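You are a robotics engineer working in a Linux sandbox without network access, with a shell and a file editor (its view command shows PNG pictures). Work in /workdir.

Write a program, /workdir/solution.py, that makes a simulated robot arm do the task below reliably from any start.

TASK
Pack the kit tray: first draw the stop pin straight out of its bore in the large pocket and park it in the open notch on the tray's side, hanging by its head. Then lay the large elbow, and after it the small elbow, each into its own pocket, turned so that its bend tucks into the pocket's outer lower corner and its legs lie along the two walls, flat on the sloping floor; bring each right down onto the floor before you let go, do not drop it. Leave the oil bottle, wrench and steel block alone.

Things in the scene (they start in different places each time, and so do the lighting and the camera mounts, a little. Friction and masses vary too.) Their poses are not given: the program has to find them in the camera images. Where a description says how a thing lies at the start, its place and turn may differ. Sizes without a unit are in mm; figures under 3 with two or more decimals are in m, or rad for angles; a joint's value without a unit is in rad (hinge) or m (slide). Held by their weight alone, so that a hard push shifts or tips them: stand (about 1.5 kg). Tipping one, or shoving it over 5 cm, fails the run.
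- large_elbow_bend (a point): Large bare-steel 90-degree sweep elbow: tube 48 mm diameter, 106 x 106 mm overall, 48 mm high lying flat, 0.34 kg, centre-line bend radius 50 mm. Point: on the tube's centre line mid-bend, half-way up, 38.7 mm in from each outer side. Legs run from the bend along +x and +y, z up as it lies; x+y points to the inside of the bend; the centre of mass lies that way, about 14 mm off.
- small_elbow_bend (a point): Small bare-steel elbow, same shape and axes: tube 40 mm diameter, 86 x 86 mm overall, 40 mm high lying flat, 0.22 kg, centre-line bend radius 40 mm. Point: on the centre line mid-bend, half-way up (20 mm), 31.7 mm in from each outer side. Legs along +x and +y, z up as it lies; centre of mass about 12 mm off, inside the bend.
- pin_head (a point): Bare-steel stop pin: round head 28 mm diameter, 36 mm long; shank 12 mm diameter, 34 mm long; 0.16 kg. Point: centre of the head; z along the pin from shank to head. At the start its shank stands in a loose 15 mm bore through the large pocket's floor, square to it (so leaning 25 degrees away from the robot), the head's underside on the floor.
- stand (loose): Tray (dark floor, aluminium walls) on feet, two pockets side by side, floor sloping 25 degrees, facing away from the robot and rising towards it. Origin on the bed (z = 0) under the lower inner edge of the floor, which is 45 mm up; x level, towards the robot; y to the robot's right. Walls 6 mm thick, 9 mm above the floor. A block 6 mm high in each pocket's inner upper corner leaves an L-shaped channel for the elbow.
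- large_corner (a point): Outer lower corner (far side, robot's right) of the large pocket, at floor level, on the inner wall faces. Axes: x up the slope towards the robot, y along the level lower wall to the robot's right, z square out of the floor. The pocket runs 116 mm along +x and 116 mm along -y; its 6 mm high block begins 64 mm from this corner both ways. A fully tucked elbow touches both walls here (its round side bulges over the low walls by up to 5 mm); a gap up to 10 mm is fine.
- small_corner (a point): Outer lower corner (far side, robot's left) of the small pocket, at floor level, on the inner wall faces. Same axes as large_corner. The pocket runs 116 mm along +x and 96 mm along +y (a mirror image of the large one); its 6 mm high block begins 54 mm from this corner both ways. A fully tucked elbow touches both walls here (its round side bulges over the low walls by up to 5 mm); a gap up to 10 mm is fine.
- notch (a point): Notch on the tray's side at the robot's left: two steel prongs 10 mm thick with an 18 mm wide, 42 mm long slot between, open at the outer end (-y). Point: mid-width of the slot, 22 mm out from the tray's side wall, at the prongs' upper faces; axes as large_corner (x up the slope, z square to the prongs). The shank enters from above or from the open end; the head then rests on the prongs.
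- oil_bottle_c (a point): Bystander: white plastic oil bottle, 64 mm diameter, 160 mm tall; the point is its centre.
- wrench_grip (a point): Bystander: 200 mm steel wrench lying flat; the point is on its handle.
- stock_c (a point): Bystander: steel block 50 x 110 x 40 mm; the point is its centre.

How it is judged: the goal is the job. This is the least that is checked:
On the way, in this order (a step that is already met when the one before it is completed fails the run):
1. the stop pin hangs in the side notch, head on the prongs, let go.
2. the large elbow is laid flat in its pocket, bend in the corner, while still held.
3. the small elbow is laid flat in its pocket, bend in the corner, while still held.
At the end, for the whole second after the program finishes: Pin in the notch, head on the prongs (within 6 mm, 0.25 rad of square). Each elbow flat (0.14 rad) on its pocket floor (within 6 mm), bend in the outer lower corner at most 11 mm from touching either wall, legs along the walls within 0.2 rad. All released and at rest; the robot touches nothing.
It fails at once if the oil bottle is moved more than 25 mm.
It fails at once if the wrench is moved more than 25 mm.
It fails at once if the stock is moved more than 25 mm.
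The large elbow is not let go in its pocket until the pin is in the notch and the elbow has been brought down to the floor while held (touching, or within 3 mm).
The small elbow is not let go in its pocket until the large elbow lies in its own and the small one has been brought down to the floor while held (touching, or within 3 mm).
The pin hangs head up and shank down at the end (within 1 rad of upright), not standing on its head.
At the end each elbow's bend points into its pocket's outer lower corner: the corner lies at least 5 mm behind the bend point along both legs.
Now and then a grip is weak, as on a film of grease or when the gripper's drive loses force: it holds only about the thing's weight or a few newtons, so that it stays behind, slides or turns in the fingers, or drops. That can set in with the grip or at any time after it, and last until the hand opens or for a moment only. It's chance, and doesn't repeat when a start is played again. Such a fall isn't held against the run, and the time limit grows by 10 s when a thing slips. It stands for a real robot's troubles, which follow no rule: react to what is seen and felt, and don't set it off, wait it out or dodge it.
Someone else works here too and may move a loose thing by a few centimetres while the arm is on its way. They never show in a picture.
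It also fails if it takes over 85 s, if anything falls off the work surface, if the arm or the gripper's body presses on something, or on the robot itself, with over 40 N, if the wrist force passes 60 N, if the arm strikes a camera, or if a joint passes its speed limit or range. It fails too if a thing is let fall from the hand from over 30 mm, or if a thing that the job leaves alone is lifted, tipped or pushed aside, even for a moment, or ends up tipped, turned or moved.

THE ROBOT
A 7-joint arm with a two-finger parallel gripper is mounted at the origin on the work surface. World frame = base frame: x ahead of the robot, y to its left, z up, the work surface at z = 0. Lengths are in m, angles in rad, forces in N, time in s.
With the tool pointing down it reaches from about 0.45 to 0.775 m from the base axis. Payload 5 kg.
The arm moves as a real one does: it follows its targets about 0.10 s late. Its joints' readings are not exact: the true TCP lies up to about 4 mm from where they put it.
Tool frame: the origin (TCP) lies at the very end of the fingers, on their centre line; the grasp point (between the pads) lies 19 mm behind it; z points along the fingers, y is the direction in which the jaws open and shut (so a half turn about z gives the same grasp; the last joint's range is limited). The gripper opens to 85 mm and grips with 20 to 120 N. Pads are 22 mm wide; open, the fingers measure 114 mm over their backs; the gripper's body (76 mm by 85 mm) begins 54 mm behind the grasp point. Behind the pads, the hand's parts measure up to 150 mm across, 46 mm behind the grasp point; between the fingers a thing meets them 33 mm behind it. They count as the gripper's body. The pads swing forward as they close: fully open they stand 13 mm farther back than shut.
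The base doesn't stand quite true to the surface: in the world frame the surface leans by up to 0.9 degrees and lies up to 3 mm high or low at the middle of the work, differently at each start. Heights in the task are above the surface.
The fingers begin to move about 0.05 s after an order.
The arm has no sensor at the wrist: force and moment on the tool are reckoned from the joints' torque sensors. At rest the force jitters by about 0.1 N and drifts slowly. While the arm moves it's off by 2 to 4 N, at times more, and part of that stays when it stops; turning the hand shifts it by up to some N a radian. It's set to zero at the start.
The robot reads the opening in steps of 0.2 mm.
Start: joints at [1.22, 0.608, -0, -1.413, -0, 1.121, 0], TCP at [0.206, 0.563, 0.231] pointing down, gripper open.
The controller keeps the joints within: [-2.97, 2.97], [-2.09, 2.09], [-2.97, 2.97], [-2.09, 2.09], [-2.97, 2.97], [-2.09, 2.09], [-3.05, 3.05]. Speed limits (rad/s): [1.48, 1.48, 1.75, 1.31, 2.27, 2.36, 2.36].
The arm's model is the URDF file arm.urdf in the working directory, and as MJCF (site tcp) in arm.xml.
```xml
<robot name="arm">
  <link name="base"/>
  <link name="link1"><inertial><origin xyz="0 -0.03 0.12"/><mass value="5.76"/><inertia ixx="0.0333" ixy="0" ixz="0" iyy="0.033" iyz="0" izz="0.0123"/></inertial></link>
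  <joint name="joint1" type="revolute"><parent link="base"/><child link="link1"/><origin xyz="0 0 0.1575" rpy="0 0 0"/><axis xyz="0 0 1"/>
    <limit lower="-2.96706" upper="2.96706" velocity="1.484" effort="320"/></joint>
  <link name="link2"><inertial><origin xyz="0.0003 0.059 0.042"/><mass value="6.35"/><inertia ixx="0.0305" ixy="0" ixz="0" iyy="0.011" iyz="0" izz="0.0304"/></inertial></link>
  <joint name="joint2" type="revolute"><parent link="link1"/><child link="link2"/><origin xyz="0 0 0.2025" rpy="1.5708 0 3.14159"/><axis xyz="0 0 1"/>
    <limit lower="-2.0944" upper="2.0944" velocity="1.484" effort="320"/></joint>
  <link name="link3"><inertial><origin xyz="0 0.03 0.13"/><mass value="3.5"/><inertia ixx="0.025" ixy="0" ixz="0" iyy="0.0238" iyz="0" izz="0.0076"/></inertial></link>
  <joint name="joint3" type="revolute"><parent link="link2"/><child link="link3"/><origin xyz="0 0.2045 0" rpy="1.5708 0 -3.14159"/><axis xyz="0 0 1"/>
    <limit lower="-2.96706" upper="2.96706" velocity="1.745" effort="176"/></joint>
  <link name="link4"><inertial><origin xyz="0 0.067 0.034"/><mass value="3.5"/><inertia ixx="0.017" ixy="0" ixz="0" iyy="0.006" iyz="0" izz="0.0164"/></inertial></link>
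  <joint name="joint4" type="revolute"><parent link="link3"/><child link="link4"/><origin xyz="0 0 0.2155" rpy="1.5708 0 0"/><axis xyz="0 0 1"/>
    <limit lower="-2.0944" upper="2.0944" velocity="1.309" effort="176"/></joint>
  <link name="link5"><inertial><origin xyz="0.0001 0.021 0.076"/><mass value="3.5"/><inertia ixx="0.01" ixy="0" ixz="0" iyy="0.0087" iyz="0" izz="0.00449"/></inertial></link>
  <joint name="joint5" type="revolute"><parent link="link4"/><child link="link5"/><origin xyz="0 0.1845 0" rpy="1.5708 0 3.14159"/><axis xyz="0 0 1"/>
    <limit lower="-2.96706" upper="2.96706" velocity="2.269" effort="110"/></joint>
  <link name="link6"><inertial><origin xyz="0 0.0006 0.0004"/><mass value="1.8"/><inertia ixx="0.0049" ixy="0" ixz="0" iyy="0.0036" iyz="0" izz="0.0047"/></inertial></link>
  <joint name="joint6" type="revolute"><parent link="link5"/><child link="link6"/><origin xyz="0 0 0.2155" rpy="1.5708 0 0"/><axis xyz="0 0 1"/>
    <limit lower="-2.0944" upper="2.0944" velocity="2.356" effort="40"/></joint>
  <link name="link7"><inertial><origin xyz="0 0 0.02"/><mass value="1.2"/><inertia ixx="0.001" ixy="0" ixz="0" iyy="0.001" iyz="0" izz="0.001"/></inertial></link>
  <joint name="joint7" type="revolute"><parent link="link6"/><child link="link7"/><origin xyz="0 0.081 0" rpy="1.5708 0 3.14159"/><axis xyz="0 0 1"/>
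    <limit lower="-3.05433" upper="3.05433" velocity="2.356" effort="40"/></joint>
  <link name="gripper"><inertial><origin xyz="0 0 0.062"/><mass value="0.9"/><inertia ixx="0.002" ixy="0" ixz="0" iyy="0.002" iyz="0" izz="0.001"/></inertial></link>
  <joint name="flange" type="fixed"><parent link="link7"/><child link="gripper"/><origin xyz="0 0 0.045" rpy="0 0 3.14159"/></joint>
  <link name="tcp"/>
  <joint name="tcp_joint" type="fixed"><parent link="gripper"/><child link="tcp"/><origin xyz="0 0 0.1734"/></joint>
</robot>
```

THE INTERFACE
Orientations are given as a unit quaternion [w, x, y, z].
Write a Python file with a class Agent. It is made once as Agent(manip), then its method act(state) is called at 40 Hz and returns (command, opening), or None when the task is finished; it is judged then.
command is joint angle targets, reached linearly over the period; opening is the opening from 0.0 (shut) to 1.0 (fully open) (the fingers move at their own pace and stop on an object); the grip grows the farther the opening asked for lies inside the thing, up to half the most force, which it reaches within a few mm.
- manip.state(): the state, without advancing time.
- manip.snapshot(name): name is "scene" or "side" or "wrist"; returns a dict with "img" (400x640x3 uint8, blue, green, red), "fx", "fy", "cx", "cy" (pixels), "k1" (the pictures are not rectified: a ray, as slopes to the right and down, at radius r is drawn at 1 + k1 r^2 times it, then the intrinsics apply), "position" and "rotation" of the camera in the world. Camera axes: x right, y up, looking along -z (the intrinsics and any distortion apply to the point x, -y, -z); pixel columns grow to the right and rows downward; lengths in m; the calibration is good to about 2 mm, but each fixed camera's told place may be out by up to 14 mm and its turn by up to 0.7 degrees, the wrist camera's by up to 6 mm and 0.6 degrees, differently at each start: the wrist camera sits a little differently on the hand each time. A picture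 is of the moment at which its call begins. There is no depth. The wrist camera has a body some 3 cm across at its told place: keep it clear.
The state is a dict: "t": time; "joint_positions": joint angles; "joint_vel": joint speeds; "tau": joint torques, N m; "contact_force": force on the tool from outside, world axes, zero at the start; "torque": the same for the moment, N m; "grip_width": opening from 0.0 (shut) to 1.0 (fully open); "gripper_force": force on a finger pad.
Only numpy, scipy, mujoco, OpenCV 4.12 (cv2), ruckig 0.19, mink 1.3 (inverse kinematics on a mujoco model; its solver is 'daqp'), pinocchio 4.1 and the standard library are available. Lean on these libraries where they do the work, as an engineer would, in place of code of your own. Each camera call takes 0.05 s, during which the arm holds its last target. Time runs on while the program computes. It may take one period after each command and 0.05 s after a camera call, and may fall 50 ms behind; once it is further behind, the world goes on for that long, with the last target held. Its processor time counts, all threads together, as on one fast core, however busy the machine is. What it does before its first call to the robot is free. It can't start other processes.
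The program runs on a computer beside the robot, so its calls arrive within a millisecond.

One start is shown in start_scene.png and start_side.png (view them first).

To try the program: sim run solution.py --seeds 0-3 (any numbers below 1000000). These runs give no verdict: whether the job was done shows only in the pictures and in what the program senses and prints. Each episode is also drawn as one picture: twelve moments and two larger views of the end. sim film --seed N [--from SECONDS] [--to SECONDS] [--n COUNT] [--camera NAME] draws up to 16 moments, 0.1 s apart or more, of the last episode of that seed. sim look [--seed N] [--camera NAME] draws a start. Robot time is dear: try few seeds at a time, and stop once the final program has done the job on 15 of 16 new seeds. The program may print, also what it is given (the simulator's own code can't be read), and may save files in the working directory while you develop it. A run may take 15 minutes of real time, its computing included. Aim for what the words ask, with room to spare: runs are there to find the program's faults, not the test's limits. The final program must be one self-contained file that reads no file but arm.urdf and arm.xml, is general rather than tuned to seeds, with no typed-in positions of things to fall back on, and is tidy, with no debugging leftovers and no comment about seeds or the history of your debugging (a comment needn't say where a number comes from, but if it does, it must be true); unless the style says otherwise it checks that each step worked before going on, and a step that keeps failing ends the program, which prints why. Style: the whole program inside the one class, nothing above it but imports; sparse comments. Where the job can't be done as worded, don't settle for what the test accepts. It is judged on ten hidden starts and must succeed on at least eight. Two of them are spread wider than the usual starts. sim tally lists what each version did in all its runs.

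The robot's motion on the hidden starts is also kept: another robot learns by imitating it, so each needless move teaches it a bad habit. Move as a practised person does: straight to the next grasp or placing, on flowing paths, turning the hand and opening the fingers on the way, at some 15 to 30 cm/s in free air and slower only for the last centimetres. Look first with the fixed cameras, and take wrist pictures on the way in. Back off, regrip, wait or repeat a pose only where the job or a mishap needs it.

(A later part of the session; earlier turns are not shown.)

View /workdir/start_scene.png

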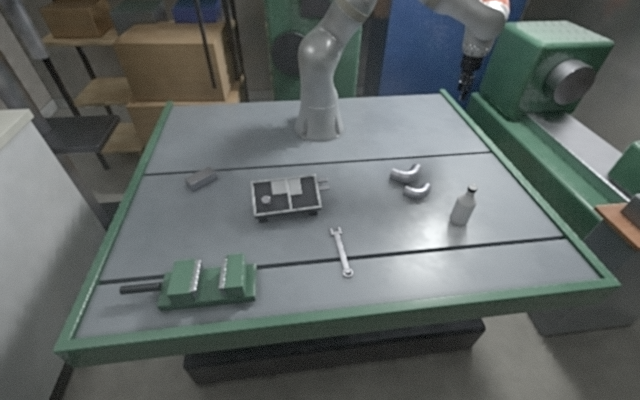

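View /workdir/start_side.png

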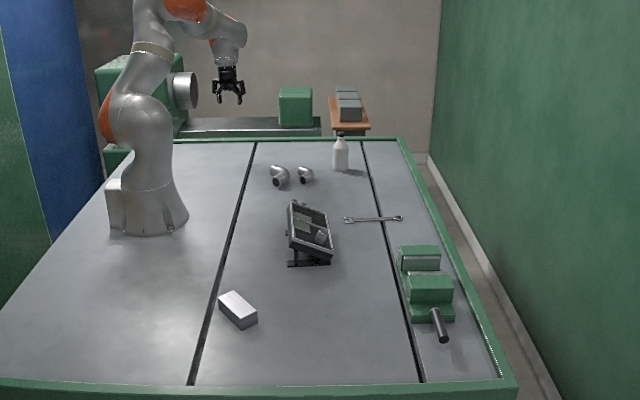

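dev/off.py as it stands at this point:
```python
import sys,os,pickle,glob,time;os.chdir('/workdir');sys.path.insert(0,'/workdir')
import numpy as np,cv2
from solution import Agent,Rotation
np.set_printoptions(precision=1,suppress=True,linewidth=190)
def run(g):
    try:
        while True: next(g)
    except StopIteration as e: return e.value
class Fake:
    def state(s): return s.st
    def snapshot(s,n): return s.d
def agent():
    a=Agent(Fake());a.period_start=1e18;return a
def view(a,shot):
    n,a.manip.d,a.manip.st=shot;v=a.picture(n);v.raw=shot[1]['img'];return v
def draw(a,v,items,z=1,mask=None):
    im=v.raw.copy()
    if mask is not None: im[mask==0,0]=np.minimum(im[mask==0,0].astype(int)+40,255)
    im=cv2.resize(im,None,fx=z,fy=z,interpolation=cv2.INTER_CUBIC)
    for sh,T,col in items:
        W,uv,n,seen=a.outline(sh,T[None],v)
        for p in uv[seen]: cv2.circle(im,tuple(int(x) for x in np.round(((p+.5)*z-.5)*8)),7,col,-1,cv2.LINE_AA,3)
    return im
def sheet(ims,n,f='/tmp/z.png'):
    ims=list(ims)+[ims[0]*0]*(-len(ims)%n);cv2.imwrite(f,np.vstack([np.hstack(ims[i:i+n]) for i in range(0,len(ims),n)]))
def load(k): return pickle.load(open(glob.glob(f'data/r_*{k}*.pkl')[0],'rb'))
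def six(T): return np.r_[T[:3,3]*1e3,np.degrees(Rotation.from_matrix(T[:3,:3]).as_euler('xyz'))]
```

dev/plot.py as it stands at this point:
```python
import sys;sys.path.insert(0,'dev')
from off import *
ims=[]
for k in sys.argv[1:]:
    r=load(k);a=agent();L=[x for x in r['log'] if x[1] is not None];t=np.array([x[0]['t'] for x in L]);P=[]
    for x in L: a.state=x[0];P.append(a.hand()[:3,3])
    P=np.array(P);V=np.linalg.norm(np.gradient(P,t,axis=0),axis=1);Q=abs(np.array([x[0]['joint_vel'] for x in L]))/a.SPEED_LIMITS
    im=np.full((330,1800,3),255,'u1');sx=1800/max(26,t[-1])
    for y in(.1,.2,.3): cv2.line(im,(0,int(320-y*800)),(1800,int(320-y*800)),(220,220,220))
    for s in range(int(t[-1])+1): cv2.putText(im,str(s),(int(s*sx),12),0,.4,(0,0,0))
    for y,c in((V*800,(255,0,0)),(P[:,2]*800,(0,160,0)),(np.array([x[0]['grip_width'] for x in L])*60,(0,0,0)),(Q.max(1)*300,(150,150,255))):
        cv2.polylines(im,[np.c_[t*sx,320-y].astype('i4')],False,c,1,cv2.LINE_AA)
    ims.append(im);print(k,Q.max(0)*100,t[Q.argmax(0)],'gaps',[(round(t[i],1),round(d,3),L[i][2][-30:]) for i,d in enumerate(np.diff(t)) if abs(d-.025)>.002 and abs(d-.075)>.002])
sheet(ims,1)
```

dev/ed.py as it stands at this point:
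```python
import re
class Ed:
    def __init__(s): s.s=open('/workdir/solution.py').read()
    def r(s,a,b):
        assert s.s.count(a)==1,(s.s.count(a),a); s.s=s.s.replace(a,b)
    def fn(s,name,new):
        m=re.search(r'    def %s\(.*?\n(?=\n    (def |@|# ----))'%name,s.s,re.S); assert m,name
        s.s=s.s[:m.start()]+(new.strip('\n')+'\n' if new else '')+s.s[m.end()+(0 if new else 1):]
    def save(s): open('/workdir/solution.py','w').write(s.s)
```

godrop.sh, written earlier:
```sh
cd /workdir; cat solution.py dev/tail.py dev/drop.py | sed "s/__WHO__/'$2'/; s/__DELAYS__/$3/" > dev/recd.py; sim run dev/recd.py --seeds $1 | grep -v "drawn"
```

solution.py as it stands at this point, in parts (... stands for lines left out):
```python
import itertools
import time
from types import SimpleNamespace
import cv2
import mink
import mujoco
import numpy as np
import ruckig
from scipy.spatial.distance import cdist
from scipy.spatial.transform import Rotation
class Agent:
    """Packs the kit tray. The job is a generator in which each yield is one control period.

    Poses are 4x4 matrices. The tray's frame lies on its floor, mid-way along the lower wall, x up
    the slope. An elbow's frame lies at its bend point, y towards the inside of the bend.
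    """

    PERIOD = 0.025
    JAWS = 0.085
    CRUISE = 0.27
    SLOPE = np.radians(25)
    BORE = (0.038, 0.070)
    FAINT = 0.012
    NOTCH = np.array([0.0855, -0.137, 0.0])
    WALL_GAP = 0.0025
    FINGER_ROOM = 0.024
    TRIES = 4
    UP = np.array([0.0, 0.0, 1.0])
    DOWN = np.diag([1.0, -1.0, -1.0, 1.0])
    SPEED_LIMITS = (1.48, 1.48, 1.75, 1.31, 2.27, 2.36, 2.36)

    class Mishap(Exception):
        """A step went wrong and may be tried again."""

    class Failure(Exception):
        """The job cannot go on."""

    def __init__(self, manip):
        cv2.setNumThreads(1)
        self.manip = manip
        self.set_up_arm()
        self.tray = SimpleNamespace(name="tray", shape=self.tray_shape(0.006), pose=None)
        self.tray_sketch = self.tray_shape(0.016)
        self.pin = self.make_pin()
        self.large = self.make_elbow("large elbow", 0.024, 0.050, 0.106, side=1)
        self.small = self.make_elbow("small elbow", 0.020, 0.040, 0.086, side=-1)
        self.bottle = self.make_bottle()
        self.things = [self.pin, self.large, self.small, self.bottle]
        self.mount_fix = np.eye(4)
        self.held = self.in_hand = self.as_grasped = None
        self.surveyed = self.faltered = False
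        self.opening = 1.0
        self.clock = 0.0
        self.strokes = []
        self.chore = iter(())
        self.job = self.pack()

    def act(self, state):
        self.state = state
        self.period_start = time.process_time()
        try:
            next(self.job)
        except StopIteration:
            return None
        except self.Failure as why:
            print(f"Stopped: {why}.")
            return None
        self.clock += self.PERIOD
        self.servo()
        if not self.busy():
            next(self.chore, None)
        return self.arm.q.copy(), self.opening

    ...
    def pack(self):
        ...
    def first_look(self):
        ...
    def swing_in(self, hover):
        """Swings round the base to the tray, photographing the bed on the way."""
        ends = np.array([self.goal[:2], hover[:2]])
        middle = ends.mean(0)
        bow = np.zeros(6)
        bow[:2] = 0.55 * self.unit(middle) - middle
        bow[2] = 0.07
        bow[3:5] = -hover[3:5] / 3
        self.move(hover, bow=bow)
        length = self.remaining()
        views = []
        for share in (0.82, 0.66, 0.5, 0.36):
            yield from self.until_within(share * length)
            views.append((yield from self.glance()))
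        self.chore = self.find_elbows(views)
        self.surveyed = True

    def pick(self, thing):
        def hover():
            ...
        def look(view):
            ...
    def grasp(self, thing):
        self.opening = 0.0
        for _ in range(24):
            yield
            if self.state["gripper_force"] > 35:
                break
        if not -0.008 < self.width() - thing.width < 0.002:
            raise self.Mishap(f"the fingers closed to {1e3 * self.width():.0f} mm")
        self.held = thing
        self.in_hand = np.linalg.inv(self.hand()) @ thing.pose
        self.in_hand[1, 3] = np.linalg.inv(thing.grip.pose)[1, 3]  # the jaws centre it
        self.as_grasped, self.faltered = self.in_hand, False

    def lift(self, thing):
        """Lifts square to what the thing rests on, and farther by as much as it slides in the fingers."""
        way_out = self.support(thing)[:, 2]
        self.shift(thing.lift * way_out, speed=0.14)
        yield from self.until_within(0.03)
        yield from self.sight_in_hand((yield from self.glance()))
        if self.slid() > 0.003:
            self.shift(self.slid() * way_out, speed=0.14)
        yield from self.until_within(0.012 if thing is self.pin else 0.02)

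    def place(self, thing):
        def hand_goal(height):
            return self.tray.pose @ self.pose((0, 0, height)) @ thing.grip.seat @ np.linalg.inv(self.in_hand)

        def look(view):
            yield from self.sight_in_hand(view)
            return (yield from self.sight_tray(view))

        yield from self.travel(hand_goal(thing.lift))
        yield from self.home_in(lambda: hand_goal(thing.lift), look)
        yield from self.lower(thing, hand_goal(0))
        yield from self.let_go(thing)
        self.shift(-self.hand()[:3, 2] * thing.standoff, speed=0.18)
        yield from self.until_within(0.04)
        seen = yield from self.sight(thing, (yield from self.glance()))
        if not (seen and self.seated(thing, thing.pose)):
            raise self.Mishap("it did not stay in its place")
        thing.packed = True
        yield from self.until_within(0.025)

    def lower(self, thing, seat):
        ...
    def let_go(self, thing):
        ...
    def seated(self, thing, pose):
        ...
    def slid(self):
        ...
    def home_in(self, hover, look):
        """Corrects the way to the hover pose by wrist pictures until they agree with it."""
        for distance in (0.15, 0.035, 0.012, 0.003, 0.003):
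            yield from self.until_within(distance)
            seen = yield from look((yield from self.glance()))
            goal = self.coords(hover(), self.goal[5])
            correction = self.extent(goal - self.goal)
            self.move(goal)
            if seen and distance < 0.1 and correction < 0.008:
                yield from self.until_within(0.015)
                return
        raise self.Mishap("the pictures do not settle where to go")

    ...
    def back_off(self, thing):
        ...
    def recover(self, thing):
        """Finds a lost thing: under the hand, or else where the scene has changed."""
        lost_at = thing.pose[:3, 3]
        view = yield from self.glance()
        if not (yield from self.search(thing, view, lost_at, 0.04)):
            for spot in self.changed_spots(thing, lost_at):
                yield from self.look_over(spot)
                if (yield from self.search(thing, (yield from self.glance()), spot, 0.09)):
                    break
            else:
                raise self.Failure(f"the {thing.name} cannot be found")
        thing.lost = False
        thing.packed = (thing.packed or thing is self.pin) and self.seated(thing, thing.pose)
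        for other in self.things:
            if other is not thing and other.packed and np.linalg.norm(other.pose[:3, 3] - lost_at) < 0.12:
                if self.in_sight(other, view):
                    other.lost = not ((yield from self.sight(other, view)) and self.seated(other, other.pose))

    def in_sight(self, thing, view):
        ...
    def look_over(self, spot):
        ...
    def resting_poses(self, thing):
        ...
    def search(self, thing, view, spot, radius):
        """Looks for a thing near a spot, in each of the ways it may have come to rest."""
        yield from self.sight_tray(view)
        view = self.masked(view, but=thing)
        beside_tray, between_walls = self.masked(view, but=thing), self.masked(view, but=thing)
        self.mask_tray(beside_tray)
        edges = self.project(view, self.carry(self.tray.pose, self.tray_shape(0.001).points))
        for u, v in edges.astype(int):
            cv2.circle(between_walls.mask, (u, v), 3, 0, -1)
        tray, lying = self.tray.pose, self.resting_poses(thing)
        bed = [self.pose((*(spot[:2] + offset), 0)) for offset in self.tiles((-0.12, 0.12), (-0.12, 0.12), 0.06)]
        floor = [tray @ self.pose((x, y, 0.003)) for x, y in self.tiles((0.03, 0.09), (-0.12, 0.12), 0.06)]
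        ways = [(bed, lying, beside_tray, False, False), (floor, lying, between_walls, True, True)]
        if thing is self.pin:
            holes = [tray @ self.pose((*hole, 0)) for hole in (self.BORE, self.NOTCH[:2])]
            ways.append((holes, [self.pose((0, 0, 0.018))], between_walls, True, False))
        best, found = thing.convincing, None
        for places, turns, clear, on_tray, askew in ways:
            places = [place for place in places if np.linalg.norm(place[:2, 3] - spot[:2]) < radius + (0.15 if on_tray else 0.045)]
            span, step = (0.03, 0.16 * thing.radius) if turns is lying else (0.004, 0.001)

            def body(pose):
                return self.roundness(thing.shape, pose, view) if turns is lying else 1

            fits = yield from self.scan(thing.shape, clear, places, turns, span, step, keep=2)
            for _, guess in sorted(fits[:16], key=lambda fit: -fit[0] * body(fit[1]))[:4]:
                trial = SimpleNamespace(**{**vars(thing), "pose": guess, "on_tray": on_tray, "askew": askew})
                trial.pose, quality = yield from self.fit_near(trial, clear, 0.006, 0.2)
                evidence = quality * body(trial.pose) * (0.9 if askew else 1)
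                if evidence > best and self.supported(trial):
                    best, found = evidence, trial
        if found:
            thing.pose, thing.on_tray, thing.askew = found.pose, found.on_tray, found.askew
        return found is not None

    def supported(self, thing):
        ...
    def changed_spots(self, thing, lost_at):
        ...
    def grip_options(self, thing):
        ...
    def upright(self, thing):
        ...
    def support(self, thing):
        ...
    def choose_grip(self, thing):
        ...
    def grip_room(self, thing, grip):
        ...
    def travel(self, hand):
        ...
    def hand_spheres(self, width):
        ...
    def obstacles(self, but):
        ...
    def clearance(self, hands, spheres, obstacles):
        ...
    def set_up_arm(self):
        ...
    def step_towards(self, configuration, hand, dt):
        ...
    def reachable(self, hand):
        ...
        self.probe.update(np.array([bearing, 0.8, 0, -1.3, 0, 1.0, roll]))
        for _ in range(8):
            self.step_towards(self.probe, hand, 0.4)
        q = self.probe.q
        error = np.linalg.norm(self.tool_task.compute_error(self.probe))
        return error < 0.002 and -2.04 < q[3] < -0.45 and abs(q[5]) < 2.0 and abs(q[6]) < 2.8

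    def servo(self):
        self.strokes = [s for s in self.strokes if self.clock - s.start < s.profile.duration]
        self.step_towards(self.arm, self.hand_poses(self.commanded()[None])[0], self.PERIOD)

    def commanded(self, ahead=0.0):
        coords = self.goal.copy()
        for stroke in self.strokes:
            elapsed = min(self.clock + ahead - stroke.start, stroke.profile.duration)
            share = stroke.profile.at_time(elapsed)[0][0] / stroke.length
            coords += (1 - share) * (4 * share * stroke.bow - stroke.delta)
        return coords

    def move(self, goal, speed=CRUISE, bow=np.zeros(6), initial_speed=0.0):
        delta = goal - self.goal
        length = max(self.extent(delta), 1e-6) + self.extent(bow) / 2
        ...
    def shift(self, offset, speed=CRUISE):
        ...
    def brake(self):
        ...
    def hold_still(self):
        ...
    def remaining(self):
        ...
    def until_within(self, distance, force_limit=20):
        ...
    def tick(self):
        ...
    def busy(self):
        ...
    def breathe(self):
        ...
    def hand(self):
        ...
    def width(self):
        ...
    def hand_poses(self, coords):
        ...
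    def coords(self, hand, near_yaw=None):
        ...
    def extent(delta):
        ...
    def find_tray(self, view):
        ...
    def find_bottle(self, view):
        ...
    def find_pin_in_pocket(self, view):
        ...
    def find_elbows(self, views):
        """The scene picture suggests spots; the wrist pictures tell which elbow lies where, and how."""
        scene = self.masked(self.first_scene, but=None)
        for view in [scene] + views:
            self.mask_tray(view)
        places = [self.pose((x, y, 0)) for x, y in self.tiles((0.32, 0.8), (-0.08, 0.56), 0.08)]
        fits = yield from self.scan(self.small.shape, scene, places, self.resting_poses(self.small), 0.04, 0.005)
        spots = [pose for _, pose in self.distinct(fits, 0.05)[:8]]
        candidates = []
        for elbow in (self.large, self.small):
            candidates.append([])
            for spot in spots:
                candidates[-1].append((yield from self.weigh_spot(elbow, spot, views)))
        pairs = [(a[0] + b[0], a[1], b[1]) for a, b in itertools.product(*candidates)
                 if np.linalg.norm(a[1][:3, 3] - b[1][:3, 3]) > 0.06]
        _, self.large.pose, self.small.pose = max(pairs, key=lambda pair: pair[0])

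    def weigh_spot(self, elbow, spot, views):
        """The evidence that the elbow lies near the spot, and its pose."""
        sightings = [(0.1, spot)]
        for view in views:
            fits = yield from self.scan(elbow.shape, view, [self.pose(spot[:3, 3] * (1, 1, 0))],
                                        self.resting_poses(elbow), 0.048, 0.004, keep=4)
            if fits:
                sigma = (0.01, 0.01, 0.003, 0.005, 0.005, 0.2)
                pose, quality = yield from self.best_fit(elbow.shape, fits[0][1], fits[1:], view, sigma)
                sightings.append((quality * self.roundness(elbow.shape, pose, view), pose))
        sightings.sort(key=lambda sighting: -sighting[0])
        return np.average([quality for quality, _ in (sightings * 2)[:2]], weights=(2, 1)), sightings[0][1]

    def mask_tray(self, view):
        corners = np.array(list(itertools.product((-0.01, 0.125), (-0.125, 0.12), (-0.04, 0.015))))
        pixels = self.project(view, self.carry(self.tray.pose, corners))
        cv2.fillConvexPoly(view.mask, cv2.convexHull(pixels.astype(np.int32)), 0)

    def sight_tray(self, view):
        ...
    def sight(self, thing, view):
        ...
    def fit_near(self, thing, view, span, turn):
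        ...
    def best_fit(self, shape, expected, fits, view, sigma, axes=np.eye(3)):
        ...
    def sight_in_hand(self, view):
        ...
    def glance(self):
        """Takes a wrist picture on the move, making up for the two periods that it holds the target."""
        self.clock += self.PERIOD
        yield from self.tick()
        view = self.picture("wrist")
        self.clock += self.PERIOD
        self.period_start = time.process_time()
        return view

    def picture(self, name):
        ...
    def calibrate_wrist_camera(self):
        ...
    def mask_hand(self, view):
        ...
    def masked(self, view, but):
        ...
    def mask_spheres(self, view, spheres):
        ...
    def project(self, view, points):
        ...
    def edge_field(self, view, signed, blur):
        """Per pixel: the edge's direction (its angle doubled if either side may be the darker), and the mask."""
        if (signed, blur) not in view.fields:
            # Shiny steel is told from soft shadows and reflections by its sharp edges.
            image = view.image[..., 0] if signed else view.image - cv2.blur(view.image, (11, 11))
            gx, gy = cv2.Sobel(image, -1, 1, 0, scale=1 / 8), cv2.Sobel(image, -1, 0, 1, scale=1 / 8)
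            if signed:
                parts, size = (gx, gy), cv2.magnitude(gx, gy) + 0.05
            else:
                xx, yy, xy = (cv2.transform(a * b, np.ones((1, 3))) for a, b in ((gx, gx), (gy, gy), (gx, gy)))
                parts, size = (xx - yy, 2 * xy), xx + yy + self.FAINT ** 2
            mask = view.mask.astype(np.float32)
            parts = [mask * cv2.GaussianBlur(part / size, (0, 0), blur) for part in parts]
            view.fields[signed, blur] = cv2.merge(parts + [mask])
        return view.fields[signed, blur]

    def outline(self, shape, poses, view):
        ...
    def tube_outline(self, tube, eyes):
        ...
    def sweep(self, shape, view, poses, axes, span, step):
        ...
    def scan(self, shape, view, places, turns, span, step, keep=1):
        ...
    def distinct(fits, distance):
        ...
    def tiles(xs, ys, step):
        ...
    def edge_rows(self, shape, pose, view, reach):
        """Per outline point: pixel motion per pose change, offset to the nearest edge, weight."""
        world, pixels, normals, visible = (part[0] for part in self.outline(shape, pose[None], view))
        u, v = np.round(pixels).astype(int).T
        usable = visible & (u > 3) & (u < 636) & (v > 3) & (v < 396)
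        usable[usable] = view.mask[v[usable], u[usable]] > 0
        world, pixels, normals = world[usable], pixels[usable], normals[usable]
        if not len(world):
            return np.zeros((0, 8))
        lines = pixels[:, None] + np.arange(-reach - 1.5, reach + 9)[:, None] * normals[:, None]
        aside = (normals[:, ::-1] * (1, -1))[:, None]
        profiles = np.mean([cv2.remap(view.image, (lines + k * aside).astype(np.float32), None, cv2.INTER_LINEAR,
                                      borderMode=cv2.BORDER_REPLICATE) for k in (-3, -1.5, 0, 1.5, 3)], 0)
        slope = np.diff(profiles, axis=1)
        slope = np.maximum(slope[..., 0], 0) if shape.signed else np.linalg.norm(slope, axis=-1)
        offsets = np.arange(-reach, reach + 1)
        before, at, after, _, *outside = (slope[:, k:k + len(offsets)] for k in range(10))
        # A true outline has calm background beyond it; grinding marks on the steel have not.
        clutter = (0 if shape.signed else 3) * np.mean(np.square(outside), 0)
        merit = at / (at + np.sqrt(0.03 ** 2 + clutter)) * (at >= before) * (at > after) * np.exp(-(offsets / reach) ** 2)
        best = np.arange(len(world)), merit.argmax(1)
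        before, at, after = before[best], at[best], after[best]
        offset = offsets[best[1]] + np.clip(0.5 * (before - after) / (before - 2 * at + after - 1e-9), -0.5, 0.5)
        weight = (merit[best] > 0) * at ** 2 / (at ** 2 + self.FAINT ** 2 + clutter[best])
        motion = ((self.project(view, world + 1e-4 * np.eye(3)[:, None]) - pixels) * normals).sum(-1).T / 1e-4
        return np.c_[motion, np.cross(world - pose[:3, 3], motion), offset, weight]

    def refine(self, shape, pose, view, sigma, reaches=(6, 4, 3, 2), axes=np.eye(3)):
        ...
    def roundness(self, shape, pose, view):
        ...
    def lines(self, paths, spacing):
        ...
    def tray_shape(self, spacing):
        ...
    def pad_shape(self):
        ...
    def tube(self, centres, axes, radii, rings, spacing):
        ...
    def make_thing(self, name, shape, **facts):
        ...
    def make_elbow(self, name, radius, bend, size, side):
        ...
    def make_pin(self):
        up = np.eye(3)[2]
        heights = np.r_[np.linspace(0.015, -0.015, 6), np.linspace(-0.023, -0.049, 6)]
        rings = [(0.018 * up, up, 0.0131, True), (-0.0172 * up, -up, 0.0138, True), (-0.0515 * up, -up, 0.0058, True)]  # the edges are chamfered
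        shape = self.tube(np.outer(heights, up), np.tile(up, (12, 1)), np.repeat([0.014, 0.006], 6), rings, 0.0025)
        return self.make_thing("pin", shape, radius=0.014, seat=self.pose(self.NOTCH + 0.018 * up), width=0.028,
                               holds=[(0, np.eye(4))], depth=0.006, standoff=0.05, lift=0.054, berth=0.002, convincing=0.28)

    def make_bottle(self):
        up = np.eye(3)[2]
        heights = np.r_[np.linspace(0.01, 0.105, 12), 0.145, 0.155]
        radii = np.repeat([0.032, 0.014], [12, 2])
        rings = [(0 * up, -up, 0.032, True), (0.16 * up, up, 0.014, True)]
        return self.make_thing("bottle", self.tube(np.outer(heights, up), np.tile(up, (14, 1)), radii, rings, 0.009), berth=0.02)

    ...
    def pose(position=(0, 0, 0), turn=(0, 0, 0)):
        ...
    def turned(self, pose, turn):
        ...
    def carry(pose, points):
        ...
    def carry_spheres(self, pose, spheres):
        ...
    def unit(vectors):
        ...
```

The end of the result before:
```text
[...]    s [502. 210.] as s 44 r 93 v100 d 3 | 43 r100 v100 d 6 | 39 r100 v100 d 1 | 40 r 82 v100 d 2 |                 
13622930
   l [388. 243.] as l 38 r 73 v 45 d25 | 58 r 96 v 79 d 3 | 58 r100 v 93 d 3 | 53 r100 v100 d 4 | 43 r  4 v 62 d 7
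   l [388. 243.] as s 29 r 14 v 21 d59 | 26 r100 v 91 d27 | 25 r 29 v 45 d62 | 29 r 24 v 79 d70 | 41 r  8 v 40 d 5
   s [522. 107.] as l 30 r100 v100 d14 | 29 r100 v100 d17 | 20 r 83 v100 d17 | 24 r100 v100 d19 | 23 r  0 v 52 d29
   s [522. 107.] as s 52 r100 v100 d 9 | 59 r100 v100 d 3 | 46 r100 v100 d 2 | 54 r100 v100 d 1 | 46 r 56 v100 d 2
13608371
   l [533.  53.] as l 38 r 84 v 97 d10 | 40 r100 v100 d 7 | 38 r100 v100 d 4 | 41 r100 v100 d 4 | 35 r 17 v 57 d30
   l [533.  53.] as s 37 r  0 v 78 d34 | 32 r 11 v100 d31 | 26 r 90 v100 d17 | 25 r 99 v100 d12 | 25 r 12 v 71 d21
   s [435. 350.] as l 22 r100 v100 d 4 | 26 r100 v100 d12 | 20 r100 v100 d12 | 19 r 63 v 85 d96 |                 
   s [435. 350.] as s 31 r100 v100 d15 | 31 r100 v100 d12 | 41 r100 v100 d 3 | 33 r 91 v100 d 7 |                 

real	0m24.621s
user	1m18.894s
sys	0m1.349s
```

```bash
cd /workdir/dev && export OPENBLAS_NUM_THREADS=1; cat > ident3.py <<'E'
from off import *
import itertools
R=pickle.load(open('/tmp/ident.pkl','rb'))
def old(o):
    s=sorted([.1]+[x[0]*x[1] for x in o if x])[::-1];return np.average((s*2)[:2],weights=(2,1))
def mk(base,pv,pr,k):
    def f(o):
        o=[x for x in o if x];w=np.array([x[1]**pr*x[2]**pv for x in o]);q=np.array([x[0] for x in o])
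        return (w@(q-base))/(k+w.sum()) if k is not None else w@(q-base)
    return f
def ev(f):
    out=[]
    for k,rec,fits in R:
        tr={n:next((T[:2,3] for m,T,q,t in fits if m==n),None) for n in('large elbow','small elbow')}
        if k=='13541596': tr={'large elbow':np.array([.39,.2]),'small elbow':np.array([.53,.14])}
        if k=='13507901': tr['small elbow']=None
        C={n:[(f(o),max([x for x in o if x]+[(.1,1,1,sp)],key=lambda x:x[0]*x[1])[3][:2,3]) for m,sp,o in rec if m==n] for n in tr}
        P=[(a[0]+b[0],a[1],b[1]) for a,b in itertools.product(*C.values()) if np.linalg.norm(a[1]-b[1])>.06]
        if tr['small elbow'] is None: tr['small elbow']=max(P,key=lambda p:p[0])[2]
        L,S=tr.values();n=lambda a,b:np.linalg.norm(a-b)<.07
        good=max(p[0] for p in P if n(p[1],L) and n(p[2],S));sw=max([p[0] for p in P if n(p[2],L) and n(p[1],S)]+[0])
        ot=max(p[0] for p in P if not(n(p[1],L) and n(p[2],S)) and not (n(p[2],L) and n(p[1],S)))
        out.append((good-sw,good-ot))
    return np.array(out)
for nm,f in [('old',old)]+[((b,pv,pr,k),mk(b,pv,pr,k)) for b in(0,.15,.2) for pv in(0,2) for pr in (1,2) for k in (.5,1.5,None)]:
    o=ev(f);print(nm,'swap',np.sort(o[:,0]/o[:,0].mean())[:4]*100,'other',np.sort(o[:,1]/o[:,1].mean())[:4]*100, (o.mean(0)*100))
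E
python ident3.py
```

```text
old swap [ 0.4 49.8 60.6 62.4] other [ 5.9 48.6 64.4 69.9] [32.1 26.6]
(0, 0, 1, 0.5) swap [29.9 49.8 54.3 62.4] other [46.5 52.2 54.3 54.9] [24.1 18.2]
(0, 0, 1, 1.5) swap [28.3 50.8 57.1 63.6] other [27.8 51.7 52.7 62.4] [20.5 17.9]
(0, 0, 1, None) swap [24.2 45.5 56.7 61.8] other [10.4 50.1 56.8 71.9] [127.1 107.3]
(0, 0, 2, 0.5) swap [24.9 48.3 55.8 58.5] other [33.8 54.3 54.6 68. ] [24.4 23.3]
(0, 0, 2, 1.5) swap [21.4 49.6 58.4 64.4] other [17.1 55.3 58.4 75.1] [20.9 20.7]
(0, 0, 2, None) swap [15.9 47.6 56.  56.5] other [ 6.1 58.4 59.6 60.3] [127.5 104.3]
(0, 2, 1, 0.5) swap [23.7 49.1 52.4 65.2] other [43.7 48.4 50.1 61.8] [24.4 22.3]
(0, 2, 1, 1.5) swap [16.2 50.8 55.2 60.1] other [29.7 48.7 52.5 64.5] [20.5 19.7]
(0, 2, 1, None) swap [ 9.1 40.8 46.5 58.8] other [12.8 44.  48.1 62.8] [120.5  96.5]
(0, 2, 2, 0.5) swap [16.  47.9 55.3 57.7] other [33.  52.4 53.7 72.1] [24.5 25. ]
(0, 2, 2, 1.5) swap [ 7.8 50.  58.7 62.6] other [17.6 58.  60.5 62.9] [20.7 20.8]
(0, 2, 2, None) swap [ 4.6 42.6 48.1 58.9] other [ 7.  34.1 48.2 61.7] [121.3  93.9]
(0.15, 0, 1, 0.5) swap [31.  49.9 53.5 60.9] other [25.1 30.1 41.9 57.8] [23.4 12.7]
(0.15, 0, 1, 1.5) swap [30.2 50.5 54.9 62.6] other [15.5 46.4 57.3 59.6] [19.4 12.1]
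(0.15, 0, 1, None) swap [28.6 47.5 54.2 58.7] other [ 6.1 48.7 57.4 60.8] [111.1  68.6]
(0.15, 0, 2, 0.5) swap [26.5 47.9 54.9 63.5] other [17.7 52.4 56.1 60.7] [23.6 15.6]
(0.15, 0, 2, 1.5) swap [24.4 48.6 58.3 62.5] other [ 9.4 56.5 57.4 63.8] [19.4 13.1]
(0.15, 0, 2, None) swap [20.5 44.2 51.5 59.9] other [ 3.4 49.5 53.4 62.5] [107.6  64.9]
(0.15, 2, 1, 0.5) swap [28.  49.2 51.4 62.6] other [25.6 53.3 53.4 55. ] [23.8 15.4]
(0.15, 2, 1, 1.5) swap [23.7 50.8 53.3 60. ] other [16.5 54.9 55.7 58.1] [19.3 12.9]
(0.15, 2, 1, None) swap [19.1 41.2 55.8 56.7] other [ 7.3 37.  57.8 64. ] [104.1  61.4]
(0.15, 2, 2, 0.5) swap [22.  47.7 54.1 64.8] other [17.7 57.8 58.9 59.3] [23.7 16.2]
(0.15, 2, 2, 1.5) swap [16.7 49.1 57.5 59.3] other [ 9.8 48.9 59.8 61.2] [19.2 13.1]
(0.15, 2, 2, None) swap [13.1 40.1 54.5 56.1] other [ 3.9 28.7 60.6 61.4] [101.7  58.4]
(0.2, 0, 1, 0.5) swap [31.4 50.  53.3 60.4] other [13.4 13.5 31.6 43.5] [23.2 10.4]
(0.2, 0, 1, 1.5) swap [31.  50.5 54.3 61.5] other [ 8.4 30.3 53.1 59.9] [19.   9.7]
(0.2, 0, 1, None) swap [30.3 47.  53.2 57. ] other [ 3.3 42.4 45.4 56.3] [105.7  54.4]
(0.2, 0, 2, 0.5) swap [27.1 47.8 53.8 62.9] other [ 8.4 43.7 47.3 57.5] [23.2 12.5]
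(0.2, 0, 2, 1.5) swap [25.5 48.2 56.  61. ] other [ 4.5 45.4 49.4 56.8] [18.9 10.4]
(0.2, 0, 2, None) swap [22.5 42.8 49.7 57. ] other [ 1.7 43.4 46.  48.2] [100.9  51. ]
(0.2, 2, 1, 0.5) swap [29.5 49.3 51.1 61.8] other [13.2 43.8 45.  59.9] [23.5 12.6]
(0.2, 2, 1, 1.5) swap [26.5 50.9 52.6 60. ] other [ 8.6 47.3 49.7 50.2] [18.9 10.4]
(0.2, 2, 1, None) swap [23.2 41.3 54.6 55.7] other [ 3.8 33.2 51.3 55. ] [98.6 48.7]
(0.2, 2, 2, 0.5) swap [24.2 47.6 52.9 64. ] other [ 8.4 47.9 49.8 56. ] [23.3 12.9]
(0.2, 2, 2, 1.5) swap [20.  48.8 55.4 58.2] other [ 4.7 43.7 48.6 52.4] [18.6 10.3]
(0.2, 2, 2, None) swap [16.8 39.1 52.7 54.1] other [ 1.9 25.5 52.2 52.5] [95.1 45.8]
```

```bash
cd /workdir/dev && export OPENBLAS_NUM_THREADS=1; sed -i '$d' ident3.py; sed -i '$d' ident3.py; cat >> ident3.py <<'E'
for sl in (slice(0,5),slice(0,4),slice(1,5)):
  for k in (.3,.5,.8):
    g=mk(0,0,1,k);o=ev(lambda o:g(o[sl]));print(sl,k,np.sort(o[:,0])[:4]*100,np.sort(o[:,1])[:4]*100)
E
python ident3.py; python plot.py 13622930 13608371 13455884
```

View /tmp/z.png

```text
slice(0, 5, None) 0.3 [ 7.6 12.4 13.3 15.3] [7.8 8.1 9.2 9.3]
slice(0, 5, None) 0.5 [ 7.2 12.  13.1 15. ] [ 8.5  9.5  9.9 10. ]
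slice(0, 5, None) 0.8 [ 6.7 11.5 12.7 14.6] [ 7.1  9.7  9.9 10.8]
slice(0, 4, None) 0.3 [ 2.  10.2 13.2 15.5] [9.2 9.3 9.8 9.9]
slice(0, 4, None) 0.5 [ 1.7  9.9 13.2 15.1] [ 8.5  9.5 10.  11. ]
slice(0, 4, None) 0.8 [ 1.3  9.4 12.9 14.5] [ 7.1  9.7  9.9 11.8]
slice(1, 5, None) 0.3 [ 8.7 11.6 11.7 14.3] [ 4.5  8.4  8.8 11.6]
slice(1, 5, None) 0.5 [ 8.2 11.2 11.4 14.1] [ 7.6  7.9 11.  12.3]
slice(1, 5, None) 0.8 [ 7.6 10.5 11.  13.4] [ 6.3 10.3 11.7 11.8]
13622930 [46.4 47.5  9.8 79.9 11.8 37.6 65.3] [10.3 14.6 10.3 17.1 10.7 20.3 10.3] gaps [(np.float64(0.0), np.float64(0.125), 'st_look/find_tray/scan/breathe')]
13608371 [34.8 49.7 12.7 79.9 10.5 56.4 67.5] [16.8 12.8  9.6  9.5  9.7  9.5  9.5] gaps [(np.float64(0.0), np.float64(0.125), 'st_look/find_tray/scan/breathe'), (np.float64(5.8), np.float64(0.083), 'lace/home_in/until_within/tick')]
13455884 [33.5 37.2  1.  68.2  8.3 18.6 22.7] [ 1.7 10.6 14.2 10.7  4.5 17.1 21.1] gaps [(np.float64(0.0), np.float64(0.125), 'st_look/find_tray/scan/breathe')]
```

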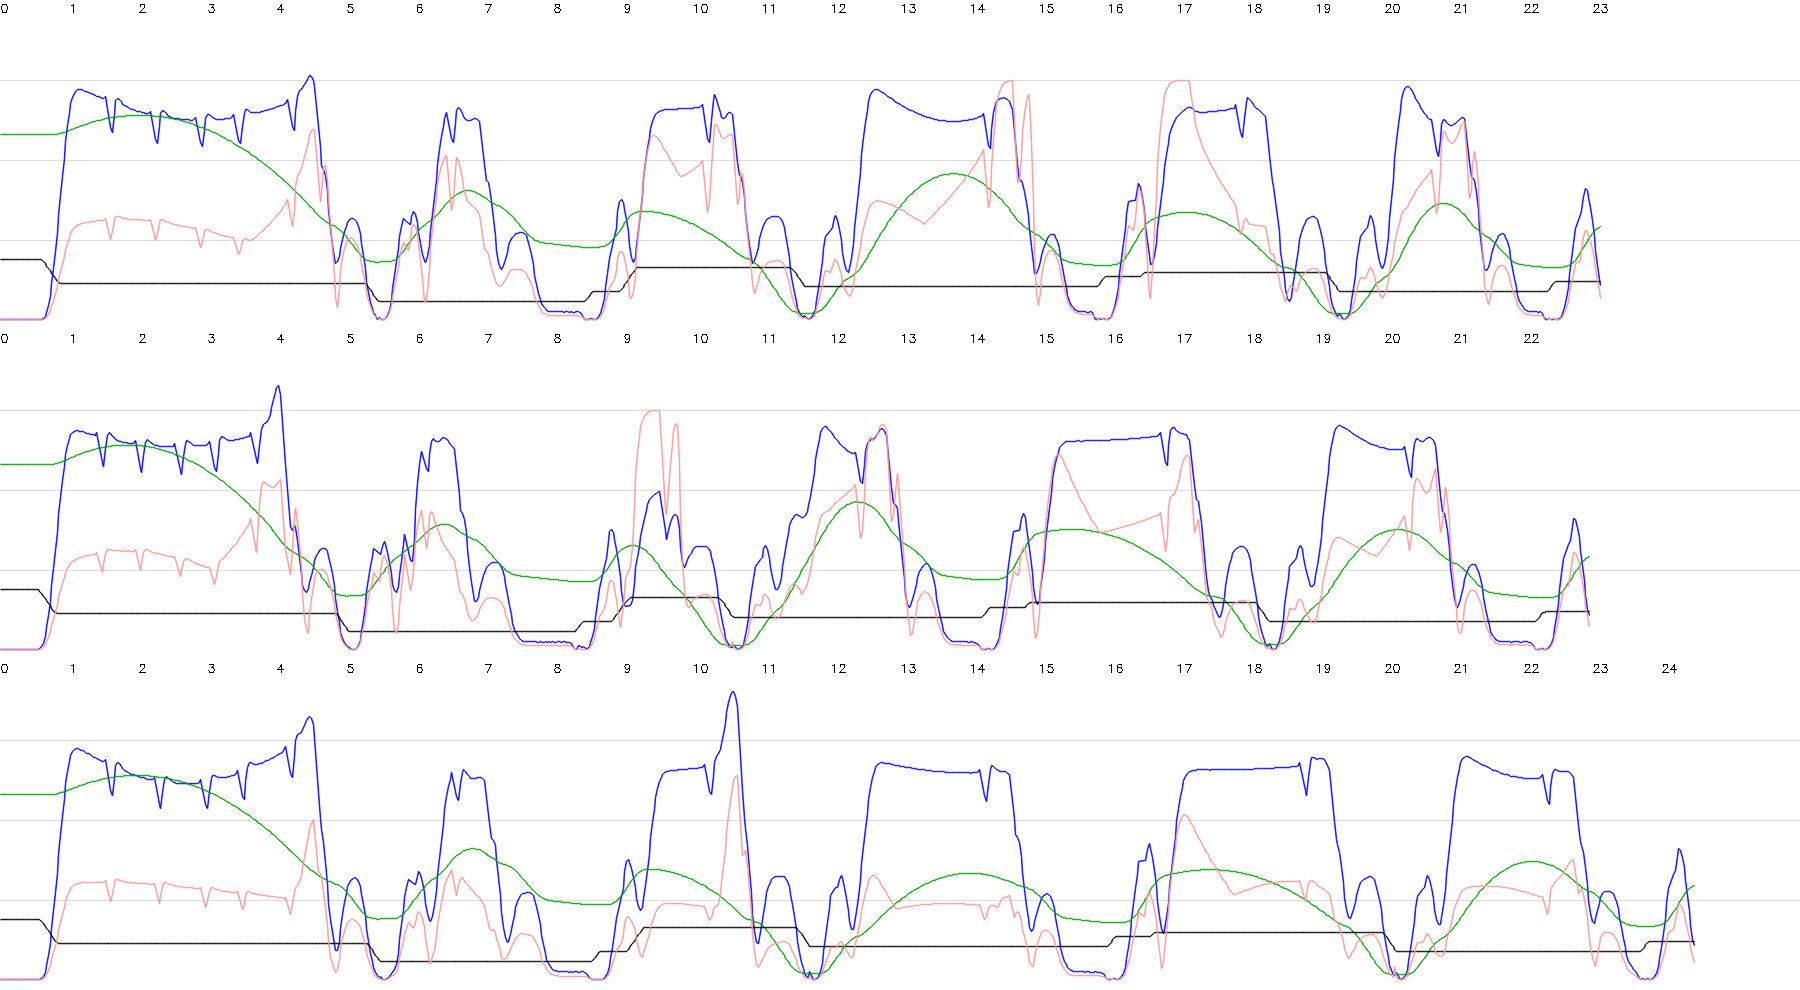

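```bash
cd /workdir/dev && grep evidence /tmp/last.txt; cat > /tmp/e.py <<'E'
import sys;sys.path.insert(0,'/workdir/dev')
from ed import Ed
e=Ed()
e.r('''    PERIOD = 0.025
    JAWS = 0.085
    CRUISE = 0.27
    SLOPE = np.radians(25)
    BORE = (0.038, 0.070)
    FAINT = 0.012
    NOTCH = np.array([0.0855, -0.137, 0.0])
    WALL_GAP = 0.0025
    FINGER_ROOM = 0.024
    TRIES = 4
    UP = np.array([0.0, 0.0, 1.0])
    DOWN = np.diag([1.0, -1.0, -1.0, 1.0])
    SPEED_LIMITS = (1.48, 1.48, 1.75, 1.31, 2.27, 2.36, 2.36)
''','''    PERIOD = 0.025
    SPEED_LIMITS = (1.48, 1.48, 1.75, 1.31, 2.27, 2.36, 2.36)
    JAWS = 0.085
    CRUISE = 0.27
    FINGER_ROOM = 0.024
    WALL_GAP = 0.0025
    TRIES = 5
    FAINT_EDGE = 0.012
    # The tray's shape, in its own frame.
    SLOPE = np.radians(25)
    BORE = np.array([0.038, 0.070, 0.0])
    NOTCH = np.array([0.0855, -0.137, 0.0])
    UP = np.array([0.0, 0.0, 1.0])
    DOWN = np.diag([1.0, -1.0, -1.0, 1.0])
''')
e.s=e.s.replace('self.FAINT **','self.FAINT_EDGE **')
e.r("[tray @ self.pose((*hole, 0)) for hole in (self.BORE, self.NOTCH[:2])]","[tray @ self.pose(hole) for hole in (self.BORE, self.NOTCH)]")
e.r("(0.82, 0.66, 0.5, 0.36)","(0.8, 0.66, 0.52, 0.39, 0.27)")
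e.fn('weigh_spot','''
    def weigh_spot(self, elbow, spot, views):
        """The evidence that the elbow lies near the spot, and its pose."""
        sightings = [(0.0, 0.5, spot)]
        for view in views:
            fits = yield from self.scan(elbow.shape, view, [self.pose(spot[:3, 3] * (1, 1, 0))],
                                        self.resting_poses(elbow), 0.048, 0.004, keep=4)
            if fits:
                sigma = (0.01, 0.01, 0.003, 0.005, 0.005, 0.2)
                pose, quality = yield from self.best_fit(elbow.shape, fits[0][1], fits[1:], view, sigma)
                sightings.append((quality, self.roundness(elbow.shape, pose, view), pose))
        qualities, weights, poses = zip(*sightings)
        return np.average(qualities, weights=weights), poses[np.multiply(qualities, weights).argmax()]
''')
e.r('''        if not -0.008 < self.width() - thing.width < 0.002:
''','''        if thing is self.large and not self.small.packed and abs(self.width() - 2 * self.small.radius) < 0.002:
            self.large.pose, self.small.pose = self.small.pose, self.large.pose
            raise self.Mishap("the elbow in the fingers is the small one")
        if not -0.008 < self.width() - thing.width < 0.002:
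''')
e.r('''        lost_at = thing.pose[:3, 3]
        view = yield''','''        lost_at = thing.pose[:3, 3]
        if not thing.on_tray and np.linalg.norm(lost_at[:2] - self.goal[:2]) > 0.13:
            yield from self.look_over(lost_at)
        view = yield''')
# pacing
e.r('''        self.clock = 0.0
''','''        self.clock, self.pace = 0.0, 1.0
''')
e.r('''        self.clock += self.PERIOD
        self.servo()''','''        self.clock += self.pace * self.PERIOD
        self.servo()''')
e.r('''        self.clock += self.PERIOD
        yield from self.tick()
        view = self.picture("wrist")
        self.clock += self.PERIOD
''','''        self.clock += self.pace * self.PERIOD
        yield from self.tick()
        view = self.picture("wrist")
        self.clock += self.pace * self.PERIOD
''')
e.fn('servo','''
    def servo(self):
        """Follows the strokes, and slows their clock while they outrun the joints or the cruising speed."""
        self.strokes = [s for s in self.strokes if self.clock - s.start < s.profile.duration]
        here = self.commanded()
        self.step_towards(self.arm, self.hand_poses(here[None])[0], self.PERIOD)
        lag = self.extent(self.tool_task.compute_error(self.arm))
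        speed = np.linalg.norm((self.commanded(ahead=0.04) - here)[:3]) / 0.04
        self.pace = 1 / max(1, speed / (1.05 * self.CRUISE)) / (1 + lag / 0.02)
''')
e.r('''        self.shift(thing.lift * way_out, speed=0.14)
        yield from self.until_within(0.03)
''','''        self.shift((thing.lift + 0.016) * way_out, speed=0.15)
        yield from self.until_within(0.046)
''')
e.r("self.shift(self.slid() * way_out, speed=0.14)","self.shift(self.slid() * way_out, speed=0.15)")
e.r("self.until_within(0.012 if thing is self.pin else 0.02)","self.until_within(0.026 if thing is self.pin else 0.034)")
e.r('''        self.shift(-self.hand()[:3, 2] * thing.standoff, speed=0.18)
        yield from self.until_within(0.04)
''','''        self.shift(-self.hand()[:3, 2] * (thing.standoff + 0.018), speed=0.17)
        yield from self.until_within(0.058)
''')
e.r('''        thing.packed = True
        yield from self.until_within(0.025)''','''        thing.packed = True
        yield from self.until_within(0.04)''')
e.r("(0.15, 0.035, 0.012, 0.003, 0.003)","(0.15, 0.045, 0.012, 0.003, 0.003)")
e.r('''        up = np.eye(3)[2]
        heights = np.r_[np.linspace(0.015''','''        up = self.UP
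        heights = np.r_[np.linspace(0.015''')
e.r('''        up = np.eye(3)[2]
        heights = np.r_[np.linspace(0.01,''','''        up = self.UP
        heights = np.r_[np.linspace(0.01,''')
e.save()
E
python /tmp/e.py; cd ..; awk 'length>120{print FILENAME":"NR": "$0}' solution.py; cat dev/godrop.sh dev/drop.py
```

```text
       evidence t=6.9 [(46, 'l', 38, 22), (44, 's', 53, 23), (34, 'l', 54, 25), (28, 's', 37, 24), (11, 'l', 50, -4), (10, 's', 68, 45), (10, 's', 32, 32)]
       evidence t=6.2 [(42, 's', 50, 21), (35, 'l', 66, 14), (35, 'l', 65, 14), (28, 'l', 48, 21), (19, 's', 65, 16), (16, 's', 65, 15), (11, 's', 61, 40)]
       evidence t=6.1 [(49, 'l', 68, 21), (46, 's', 51, 30), (45, 's', 51, 30), (28, 'l', 52, 32), (27, 'l', 52, 32), (23, 's', 68, 21), (12, 's', 68, 44)]
       evidence t=7.0 [(38, 'l', 53, 14), (35, 's', 52, 13), (23, 's', 39, 20), (20, 's', 39, 20), (20, 'l', 41, 21), (16, 'l', 41, 21), (8, 's', 35, 29)]
       evidence t=6.8 [(57, 's', 51, 10), (57, 'l', 38, 24), (33, 's', 37, 23), (29, 'l', 52, 12), (20, 's', 36, 26), (13, 's', 65, 42), (13, 's', 31, 35)]
       evidence t=6.4 [(40, 'l', 53, 4), (38, 's', 43, 35), (37, 's', 42, 35), (25, 'l', 43, 36), (24, 's', 52, 6), (15, 's', 55, 3), (13, 's', 49, 0)]
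solution.py:327:             places = [place for place in places if np.linalg.norm(place[:2, 3] - spot[:2]) < radius + (0.15 if on_tray else 0.045)]
solution.py:382:         for (penalty, hold), flip, pitch in itertools.product(thing.holds, flips, (0, 0.15, -0.15, 0.3, -0.3, 0.45, -0.45)):
solution.py:400:             hands += [hands[0] @ self.pose((0, 0, -thing.standoff)), self.pose(thing.lift * self.tray.pose[:3, 2]) @ hands[1]]
solution.py:409:             if grip.room > -0.005 and (not best or grip.cost < best.cost) and all(map(self.reachable, grip.hands[::-1])):
solution.py:717:             doubt = (abs(slide[0]) / 0.03 + max(slide[2], -slide[2] * (4 if self.faltered else 1)) / 0.03) / (5 if self.faltered else 1)
solution.py:767:         finger = [(half, tip, 12), (half + 9, tip, 12), (half, tip - 40, 12), (half + 17, tip - 40, 12), (half + 17, tip - 14, 8)]
solution.py:768:         links = [(half + 5, tip - 42, 14), (half + 36, tip - 46, 14), (half - 1, tip - 58, 20), (8, -95, 20), (62, -95, 20)]
solution.py:847:         return points, np.concatenate([sides, np.where(facing > 0.25, 1, -1)[..., None] * tube.ring_tangents], 1), visible
solution.py:859:         found = cv2.remap(self.edge_field(view, shape.signed, 1.2 if step_pixels < 4.5 else 2.4), u, v, cv2.INTER_NEAREST)
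solution.py:909:         merit = at / (at + np.sqrt(0.03 ** 2 + clutter)) * (at >= before) * (at > after) * np.exp(-(offsets / reach) ** 2)
solution.py:1010:         return self.make_thing(name, self.tube(centres[1:-1], axes[1:-1], radius - 0.0002, rings, 0.17 * radius), radius=radius, seat=seat,
solution.py:1017:         rings = [(0.018 * up, up, 0.0131, True), (-0.0172 * up, -up, 0.0138, True), (-0.0515 * up, -up, 0.0058, True)]  # the edges are chamfered
solution.py:1020:                                holds=[(0, np.eye(4))], depth=0.006, standoff=0.05, lift=0.054, berth=0.002, convincing=0.28)
solution.py:1027:         return self.make_thing("bottle", self.tube(np.outer(heights, up), np.tile(up, (14, 1)), radii, rings, 0.009), berth=0.02)
cd /workdir; cat solution.py dev/tail.py dev/drop.py | sed "s/__WHO__/'$2'/; s/__DELAYS__/$3/" > dev/recd.py; sim run dev/recd.py --seeds $1 | grep -v "drawn"

Rec = Agent
class Agent(Rec):
    WHO, DELAYS = __WHO__, __DELAYS__
    t_grasp = None; done = False
    def act(s, st):
        r = super().act(st)
        if r is None or s.done: return r
        if s.t_grasp is None and s.held is not None and s.held.name.startswith(s.WHO):
            s.t_grasp = st['t'] + s.DELAYS[int(abs(s.manip.shots[0][1]['position'][0]) * 1e7) % len(s.DELAYS)]; s.w = st['grip_width']
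        if s.t_grasp is not None and st['t'] > s.t_grasp:
            if st['t'] > s.t_grasp + 0.3: s.done = True; print('forced drop at', s.t_grasp)
            return r[0], s.w + 0.035
        return r
```

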